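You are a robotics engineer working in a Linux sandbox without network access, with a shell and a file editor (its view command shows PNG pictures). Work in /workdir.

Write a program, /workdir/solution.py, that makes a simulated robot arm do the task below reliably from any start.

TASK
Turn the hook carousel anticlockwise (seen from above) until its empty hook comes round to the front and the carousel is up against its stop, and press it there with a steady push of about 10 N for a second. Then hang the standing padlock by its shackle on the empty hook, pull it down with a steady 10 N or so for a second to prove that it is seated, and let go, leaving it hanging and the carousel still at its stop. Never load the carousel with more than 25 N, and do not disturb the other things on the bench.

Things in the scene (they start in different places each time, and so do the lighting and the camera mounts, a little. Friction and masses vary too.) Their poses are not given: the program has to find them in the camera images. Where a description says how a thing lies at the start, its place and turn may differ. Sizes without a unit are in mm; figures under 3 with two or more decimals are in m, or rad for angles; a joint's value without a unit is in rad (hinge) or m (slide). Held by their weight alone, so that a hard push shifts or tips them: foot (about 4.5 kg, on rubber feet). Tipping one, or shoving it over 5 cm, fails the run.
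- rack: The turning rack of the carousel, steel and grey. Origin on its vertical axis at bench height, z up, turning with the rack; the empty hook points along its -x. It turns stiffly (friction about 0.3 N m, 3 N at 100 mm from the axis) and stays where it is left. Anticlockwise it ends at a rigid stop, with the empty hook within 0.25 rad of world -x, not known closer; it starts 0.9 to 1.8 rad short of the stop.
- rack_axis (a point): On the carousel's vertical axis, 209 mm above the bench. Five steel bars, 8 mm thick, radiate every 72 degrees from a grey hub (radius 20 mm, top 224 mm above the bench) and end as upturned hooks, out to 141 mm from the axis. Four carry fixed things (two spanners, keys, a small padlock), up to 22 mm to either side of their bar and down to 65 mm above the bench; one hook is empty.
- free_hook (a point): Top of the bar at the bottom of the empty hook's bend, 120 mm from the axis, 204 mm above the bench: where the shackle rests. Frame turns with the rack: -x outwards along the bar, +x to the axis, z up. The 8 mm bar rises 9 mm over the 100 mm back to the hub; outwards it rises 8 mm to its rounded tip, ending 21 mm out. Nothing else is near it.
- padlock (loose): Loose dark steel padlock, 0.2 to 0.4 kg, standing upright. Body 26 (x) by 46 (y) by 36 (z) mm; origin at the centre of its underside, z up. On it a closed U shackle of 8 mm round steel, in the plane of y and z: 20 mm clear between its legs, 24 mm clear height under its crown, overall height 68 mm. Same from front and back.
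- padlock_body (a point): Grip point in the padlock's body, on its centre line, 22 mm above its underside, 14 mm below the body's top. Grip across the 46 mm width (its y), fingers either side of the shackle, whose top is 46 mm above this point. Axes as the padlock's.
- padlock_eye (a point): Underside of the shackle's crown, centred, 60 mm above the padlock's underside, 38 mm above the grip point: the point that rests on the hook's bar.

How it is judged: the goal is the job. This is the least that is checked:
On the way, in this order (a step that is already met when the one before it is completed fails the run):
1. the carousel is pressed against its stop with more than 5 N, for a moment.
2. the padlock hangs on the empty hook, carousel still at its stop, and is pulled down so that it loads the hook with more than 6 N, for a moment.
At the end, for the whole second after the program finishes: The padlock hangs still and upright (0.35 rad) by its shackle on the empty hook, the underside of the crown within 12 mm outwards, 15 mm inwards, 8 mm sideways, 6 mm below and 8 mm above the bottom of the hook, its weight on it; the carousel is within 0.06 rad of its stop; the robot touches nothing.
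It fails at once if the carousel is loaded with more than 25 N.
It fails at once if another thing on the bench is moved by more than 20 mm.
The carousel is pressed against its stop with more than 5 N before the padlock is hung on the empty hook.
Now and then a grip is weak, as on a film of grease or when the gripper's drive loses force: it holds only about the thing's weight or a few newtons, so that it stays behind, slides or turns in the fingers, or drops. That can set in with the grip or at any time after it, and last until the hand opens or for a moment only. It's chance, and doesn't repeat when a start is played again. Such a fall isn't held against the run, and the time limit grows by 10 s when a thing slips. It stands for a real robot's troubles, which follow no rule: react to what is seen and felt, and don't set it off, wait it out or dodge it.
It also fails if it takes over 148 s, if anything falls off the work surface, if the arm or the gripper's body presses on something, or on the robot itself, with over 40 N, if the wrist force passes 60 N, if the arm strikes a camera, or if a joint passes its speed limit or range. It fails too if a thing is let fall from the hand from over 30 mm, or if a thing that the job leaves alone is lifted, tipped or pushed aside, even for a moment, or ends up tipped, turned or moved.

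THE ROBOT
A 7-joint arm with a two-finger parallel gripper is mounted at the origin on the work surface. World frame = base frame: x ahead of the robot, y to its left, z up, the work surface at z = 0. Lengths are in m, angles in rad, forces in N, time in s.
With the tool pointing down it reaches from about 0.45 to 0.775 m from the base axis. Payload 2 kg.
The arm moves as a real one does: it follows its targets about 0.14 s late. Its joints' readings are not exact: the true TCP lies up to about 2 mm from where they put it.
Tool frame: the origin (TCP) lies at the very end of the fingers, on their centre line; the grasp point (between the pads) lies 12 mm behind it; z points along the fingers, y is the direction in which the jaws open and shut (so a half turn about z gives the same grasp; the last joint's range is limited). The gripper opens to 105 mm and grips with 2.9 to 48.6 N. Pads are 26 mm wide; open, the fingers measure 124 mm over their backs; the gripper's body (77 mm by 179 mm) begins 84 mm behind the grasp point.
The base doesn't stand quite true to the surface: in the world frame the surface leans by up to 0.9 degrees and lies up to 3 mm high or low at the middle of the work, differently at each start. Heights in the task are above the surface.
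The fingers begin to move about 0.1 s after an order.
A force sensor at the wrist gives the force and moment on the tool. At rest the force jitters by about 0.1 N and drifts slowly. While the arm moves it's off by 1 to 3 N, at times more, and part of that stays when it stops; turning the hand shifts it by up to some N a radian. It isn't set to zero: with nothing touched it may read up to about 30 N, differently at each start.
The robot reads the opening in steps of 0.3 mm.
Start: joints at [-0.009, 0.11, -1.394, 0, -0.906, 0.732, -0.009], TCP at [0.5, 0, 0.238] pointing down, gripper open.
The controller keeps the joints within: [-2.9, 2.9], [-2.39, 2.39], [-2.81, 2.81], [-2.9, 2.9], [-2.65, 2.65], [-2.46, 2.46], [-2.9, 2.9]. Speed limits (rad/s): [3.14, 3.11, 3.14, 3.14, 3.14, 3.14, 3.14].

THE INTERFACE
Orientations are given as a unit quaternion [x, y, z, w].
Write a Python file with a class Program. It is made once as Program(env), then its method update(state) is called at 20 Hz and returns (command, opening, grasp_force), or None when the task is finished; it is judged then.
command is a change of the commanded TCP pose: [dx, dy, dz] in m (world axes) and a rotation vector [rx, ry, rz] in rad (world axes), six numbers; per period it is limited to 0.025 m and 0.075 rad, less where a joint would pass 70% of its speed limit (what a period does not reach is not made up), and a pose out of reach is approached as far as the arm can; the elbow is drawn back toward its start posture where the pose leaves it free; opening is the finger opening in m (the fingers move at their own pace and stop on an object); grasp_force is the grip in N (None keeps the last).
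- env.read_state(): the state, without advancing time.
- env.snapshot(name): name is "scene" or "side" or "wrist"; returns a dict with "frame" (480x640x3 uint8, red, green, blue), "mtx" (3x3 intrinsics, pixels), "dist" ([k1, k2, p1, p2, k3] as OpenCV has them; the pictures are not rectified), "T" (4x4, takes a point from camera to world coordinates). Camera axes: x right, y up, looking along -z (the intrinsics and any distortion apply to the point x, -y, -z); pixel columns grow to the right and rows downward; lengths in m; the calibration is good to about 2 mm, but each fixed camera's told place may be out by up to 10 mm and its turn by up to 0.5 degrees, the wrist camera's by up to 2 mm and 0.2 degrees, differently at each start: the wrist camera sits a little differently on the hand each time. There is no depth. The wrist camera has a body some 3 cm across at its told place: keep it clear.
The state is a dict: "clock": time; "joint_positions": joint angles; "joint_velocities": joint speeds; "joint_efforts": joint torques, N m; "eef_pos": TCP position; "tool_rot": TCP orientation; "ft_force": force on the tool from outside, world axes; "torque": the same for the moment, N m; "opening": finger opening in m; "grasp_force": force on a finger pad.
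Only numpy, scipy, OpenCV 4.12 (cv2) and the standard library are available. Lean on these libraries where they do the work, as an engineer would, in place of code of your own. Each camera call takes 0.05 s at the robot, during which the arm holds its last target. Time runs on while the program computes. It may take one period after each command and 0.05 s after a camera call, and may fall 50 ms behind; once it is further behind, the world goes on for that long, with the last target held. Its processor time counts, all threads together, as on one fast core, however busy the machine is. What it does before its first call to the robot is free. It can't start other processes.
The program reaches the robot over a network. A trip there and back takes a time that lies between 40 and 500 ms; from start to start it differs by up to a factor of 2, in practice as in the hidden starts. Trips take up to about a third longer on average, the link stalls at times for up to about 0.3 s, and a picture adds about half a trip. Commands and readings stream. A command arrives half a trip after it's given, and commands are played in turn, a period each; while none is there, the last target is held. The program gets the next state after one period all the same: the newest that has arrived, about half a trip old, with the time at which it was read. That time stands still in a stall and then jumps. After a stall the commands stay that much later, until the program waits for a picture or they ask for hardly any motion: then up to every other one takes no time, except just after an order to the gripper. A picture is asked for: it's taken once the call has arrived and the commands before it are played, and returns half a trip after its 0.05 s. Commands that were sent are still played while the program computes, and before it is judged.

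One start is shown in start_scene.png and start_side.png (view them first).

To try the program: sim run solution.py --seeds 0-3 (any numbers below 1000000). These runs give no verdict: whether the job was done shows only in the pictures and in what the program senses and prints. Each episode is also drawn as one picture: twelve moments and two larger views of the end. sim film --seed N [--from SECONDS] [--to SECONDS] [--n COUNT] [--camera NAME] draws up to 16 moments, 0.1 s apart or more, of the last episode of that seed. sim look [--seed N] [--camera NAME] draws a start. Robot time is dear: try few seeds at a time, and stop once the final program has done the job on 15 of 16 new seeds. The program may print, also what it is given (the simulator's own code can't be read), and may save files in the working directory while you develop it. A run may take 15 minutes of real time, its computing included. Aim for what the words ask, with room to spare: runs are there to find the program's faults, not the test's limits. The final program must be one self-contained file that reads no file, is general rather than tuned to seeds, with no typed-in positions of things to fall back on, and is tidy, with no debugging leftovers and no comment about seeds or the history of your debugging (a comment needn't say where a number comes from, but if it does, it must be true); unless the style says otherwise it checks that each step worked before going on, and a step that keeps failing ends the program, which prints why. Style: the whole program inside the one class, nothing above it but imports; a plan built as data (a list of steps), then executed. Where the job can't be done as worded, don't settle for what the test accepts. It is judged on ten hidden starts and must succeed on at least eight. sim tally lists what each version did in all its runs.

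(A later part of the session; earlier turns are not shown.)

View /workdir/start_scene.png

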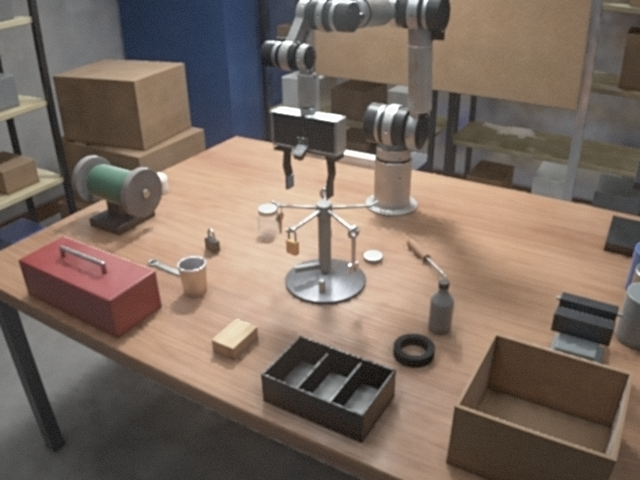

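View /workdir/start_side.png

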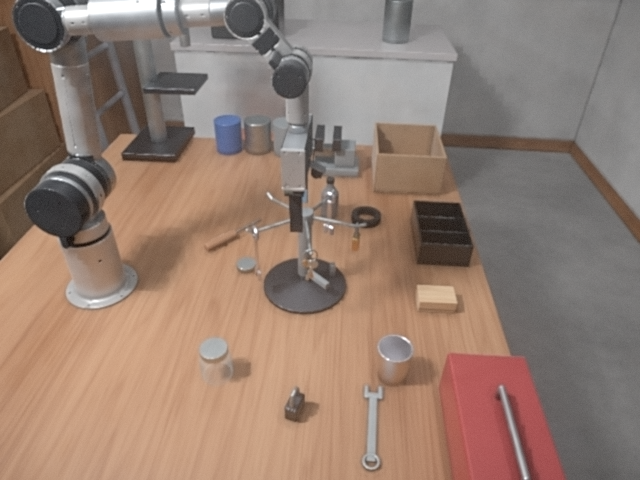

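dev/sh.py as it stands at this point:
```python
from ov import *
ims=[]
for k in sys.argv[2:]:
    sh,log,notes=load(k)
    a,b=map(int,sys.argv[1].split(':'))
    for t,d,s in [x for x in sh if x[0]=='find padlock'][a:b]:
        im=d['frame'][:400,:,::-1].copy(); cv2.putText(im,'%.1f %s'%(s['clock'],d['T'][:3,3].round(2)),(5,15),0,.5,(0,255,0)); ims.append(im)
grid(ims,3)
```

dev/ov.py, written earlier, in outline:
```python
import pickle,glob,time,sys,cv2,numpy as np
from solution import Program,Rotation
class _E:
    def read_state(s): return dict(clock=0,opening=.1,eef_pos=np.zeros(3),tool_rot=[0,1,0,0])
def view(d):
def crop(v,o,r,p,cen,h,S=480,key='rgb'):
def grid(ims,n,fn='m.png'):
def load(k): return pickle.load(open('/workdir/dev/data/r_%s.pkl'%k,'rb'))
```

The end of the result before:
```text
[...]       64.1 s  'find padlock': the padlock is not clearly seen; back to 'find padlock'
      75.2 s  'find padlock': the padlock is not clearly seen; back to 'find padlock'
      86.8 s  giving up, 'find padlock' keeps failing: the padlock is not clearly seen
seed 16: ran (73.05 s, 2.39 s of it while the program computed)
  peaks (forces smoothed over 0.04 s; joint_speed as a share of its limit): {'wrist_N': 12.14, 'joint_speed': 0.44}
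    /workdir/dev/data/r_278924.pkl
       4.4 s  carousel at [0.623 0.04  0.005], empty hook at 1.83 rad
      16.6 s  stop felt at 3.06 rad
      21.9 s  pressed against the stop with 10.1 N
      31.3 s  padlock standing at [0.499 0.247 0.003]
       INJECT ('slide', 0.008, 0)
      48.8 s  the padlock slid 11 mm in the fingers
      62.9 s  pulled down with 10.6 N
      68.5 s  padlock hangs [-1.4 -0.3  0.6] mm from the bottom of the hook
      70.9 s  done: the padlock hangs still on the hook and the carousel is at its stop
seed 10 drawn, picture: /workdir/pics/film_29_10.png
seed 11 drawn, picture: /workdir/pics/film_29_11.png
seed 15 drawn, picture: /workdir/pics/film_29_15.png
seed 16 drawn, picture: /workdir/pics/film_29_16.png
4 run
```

```bash
cd /workdir/dev; python3 sh.py 2:8 111627 163340;  python3 plot.py data/r_163340.pkl 72 150; cp p.png p0.png; python3 plot.py data/r_380532.pkl 100 136
```

View /workdir/dev/m.png

View /workdir/dev/p0.png

View /workdir/dev/p.png

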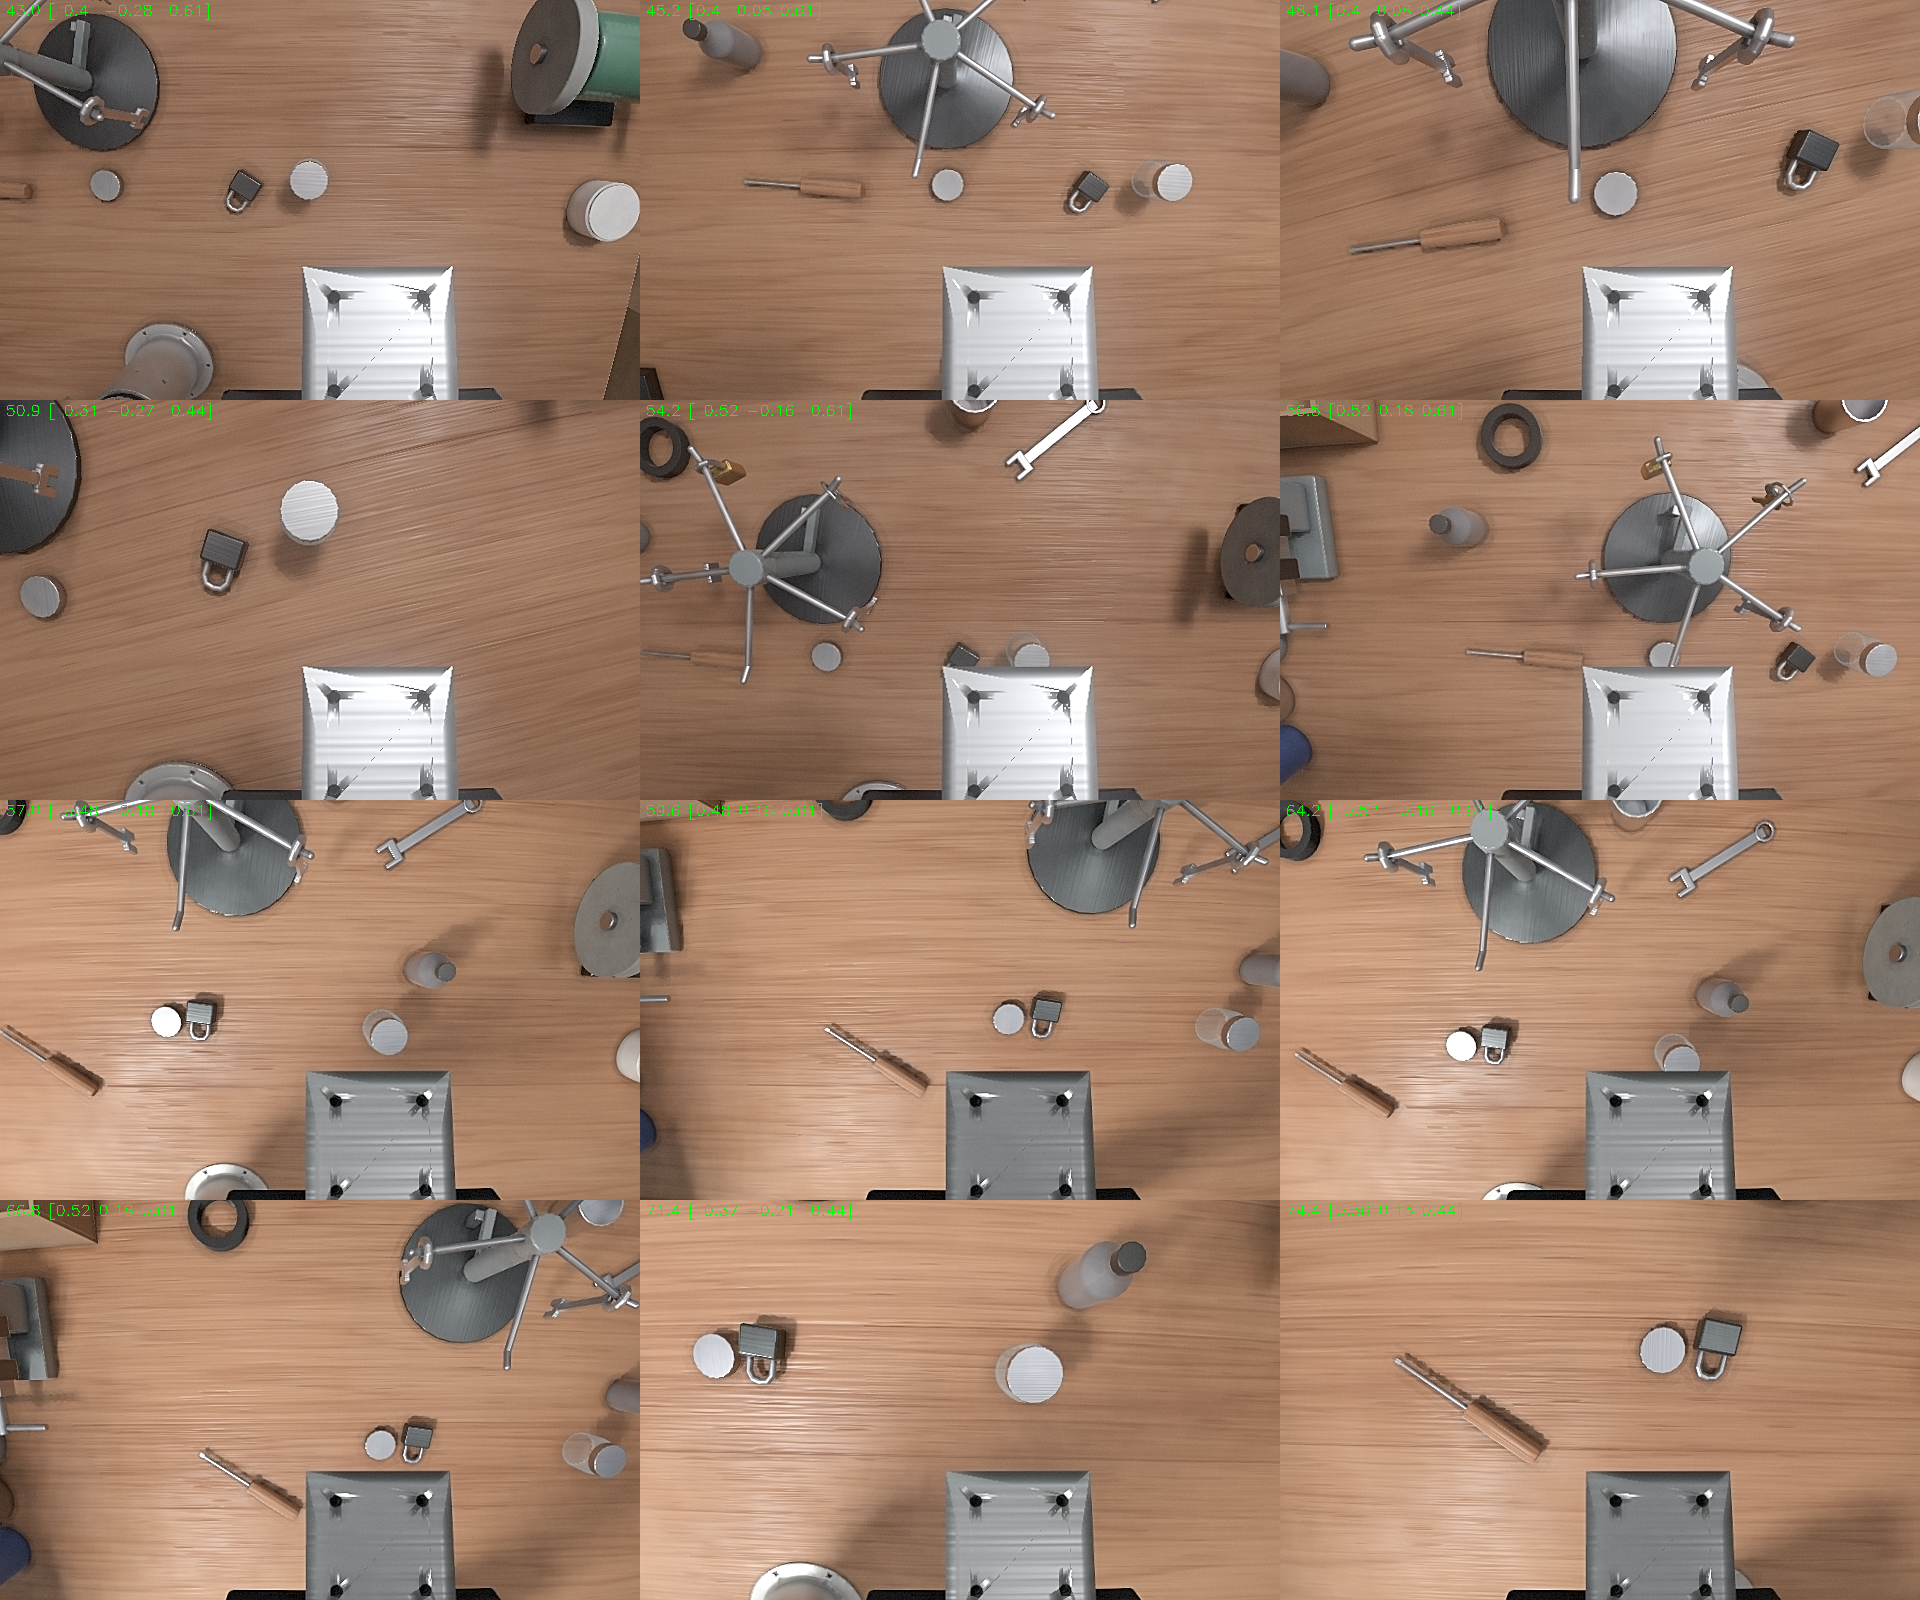

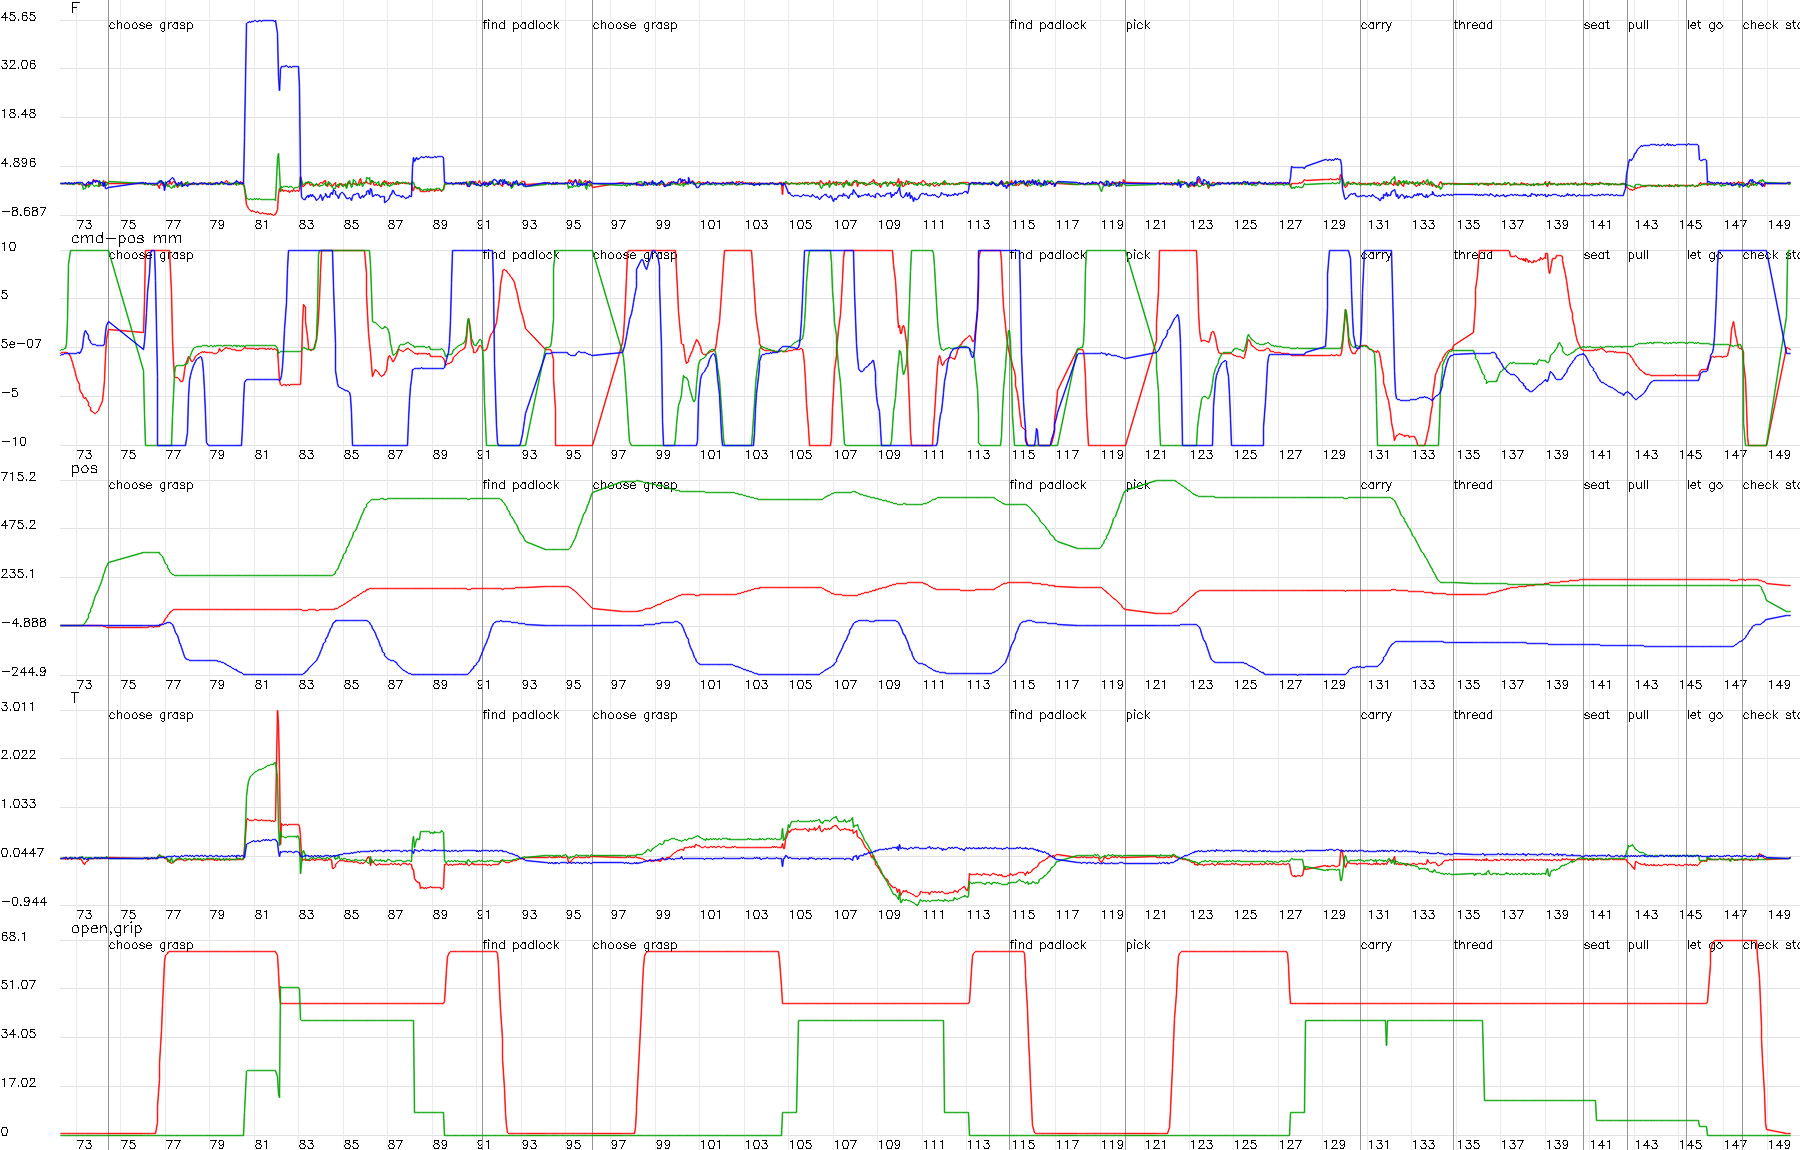

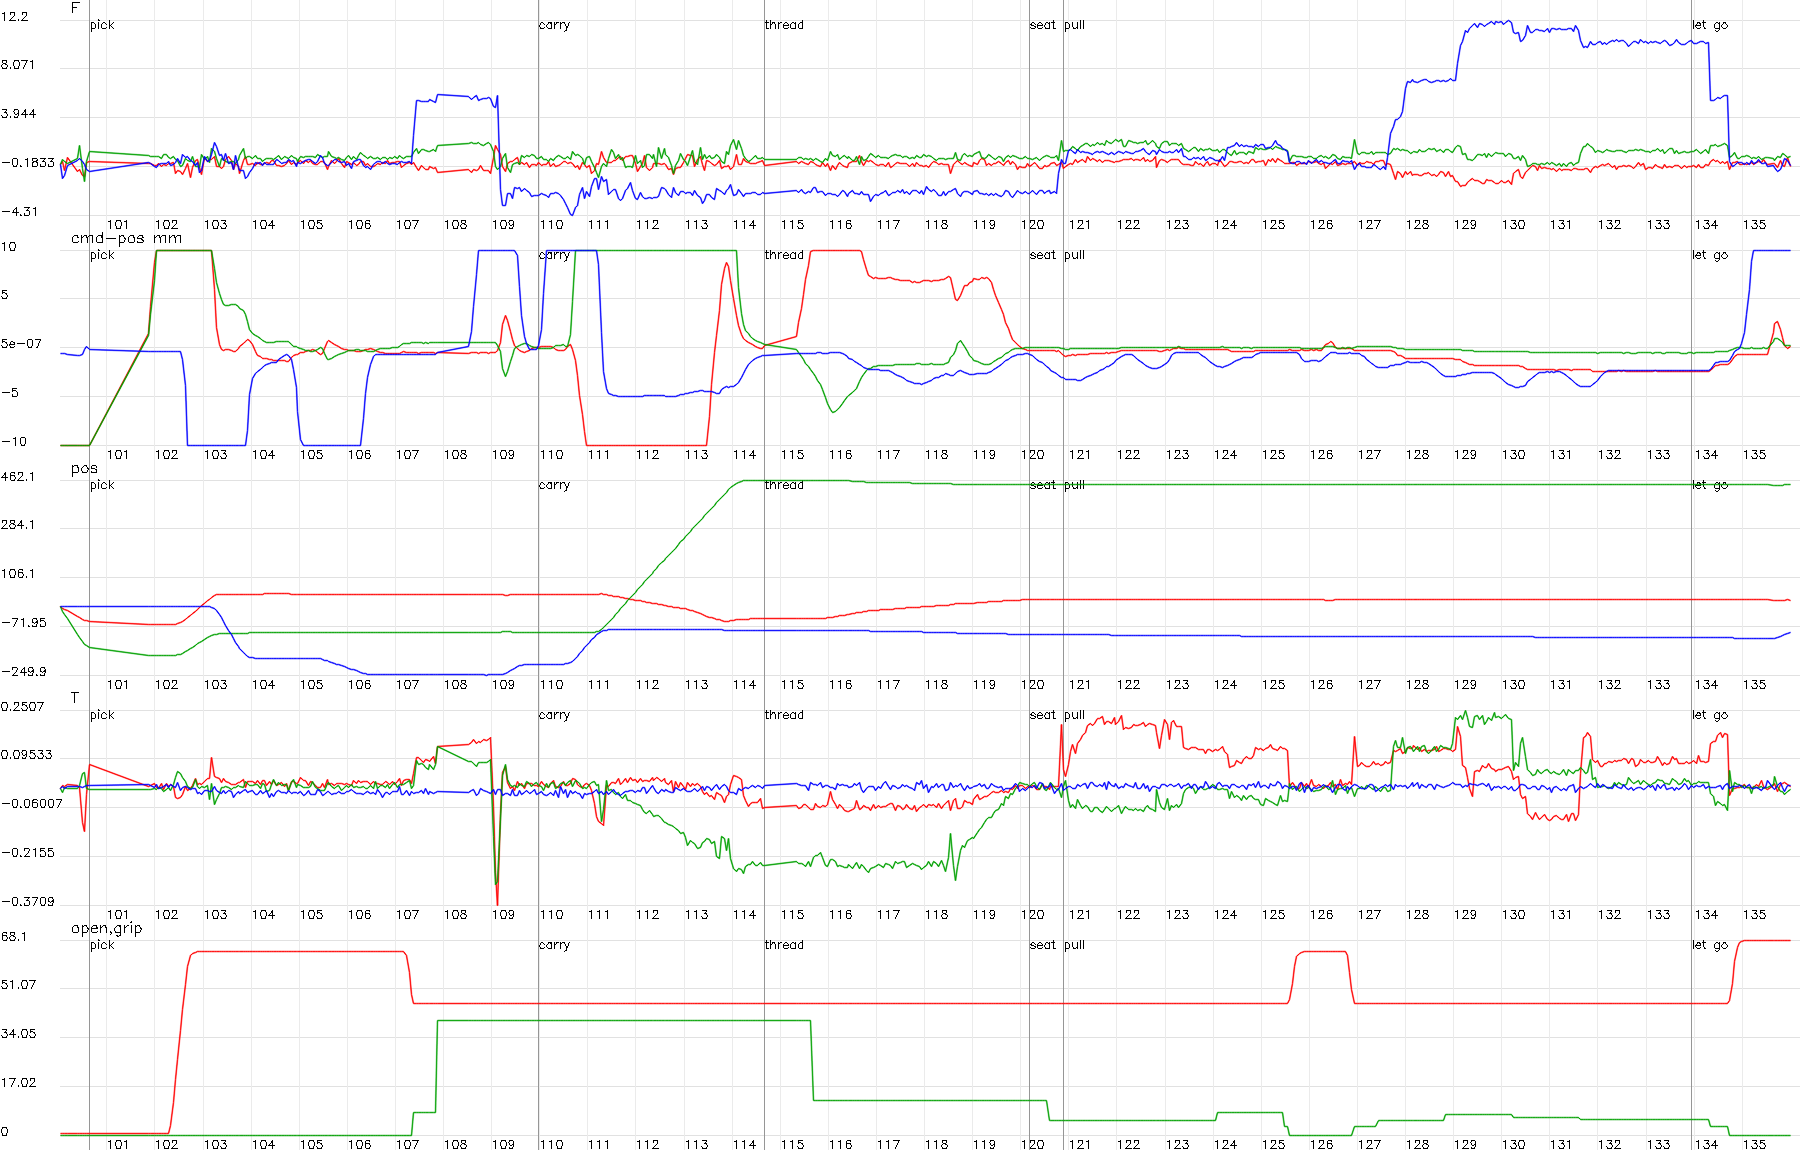

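```bash
cd /workdir/dev; cp data/r_111627.pkl old/drop_111627.pkl; cp data/r_163340.pkl old/drop_163340.pkl; cp data/r_380532.pkl old/drop_380532.pkl; cat > t15.py <<'E'
from ov import *
ims=[]; V.slipped=True
for k,sets in ((111627,[(2,4,None),(4,6,[.345,-.15,0])]),(163340,[(2,4,None),(6,8,[.37,.015,0]),(8,10,[.49,.384,0])]),(380532,[(2,4,None),(4,6,[.366,-.09,0]),(6,8,[.38,-.44,0])])):
    sh,log,notes=pickle.load(open('old/drop_%d.pkl'%k,'rb')); V.rack=note(notes,'pick')[2]
    F=[d for t,d,s in sh if t=='find padlock']
    for a,b,near in sets:
        vs=[view(d) for d in F[a:b]]; t=time.process_time()
        R,p,s=V.spot_padlock(vs,None if near is None else np.array(near)); print(k,a,p,R[2].round(1),round(s,2),time.process_time()-t)
        ims+=[crop(v,'padlock',R,p,V.middle_of(R,p),36 if near else 28,450) for v in vs]
grid(ims,4)
E
python3 t15.py
```

View /workdir/dev/m.png

```text
111627 2 [ 0.3383 -0.1672 -0.0063] [0. 0. 1.] 0.53 1.766140611
111627 4 [ 0.3524 -0.1745  0.0098] [-1. -0.  0.] 0.43 1.3484190050000002
163340 2 [0.3925 0.0141 0.0151] [-1.  0.  0.] 0.4 2.9534034
163340 6 [0.3934 0.0152 0.0176] [-1.  0.  0.] 0.46 1.4378106339999999
163340 8 [0.4894 0.3845 0.016 ] [-1.  0.  0.] 0.55 1.1509501159999989
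380532 2 [ 0.3497 -0.0969 -0.0077] [-0. -0.  1.] 0.47 3.0454654349999988
380532 4 [ 0.3662 -0.0932  0.0118] [-1. -0.  0.] 0.47 1.1756836130000003
380532 6 [ 0.3823 -0.4449  0.013 ] [-1.  0.  0.] 0.47 0.9265637780000002
```

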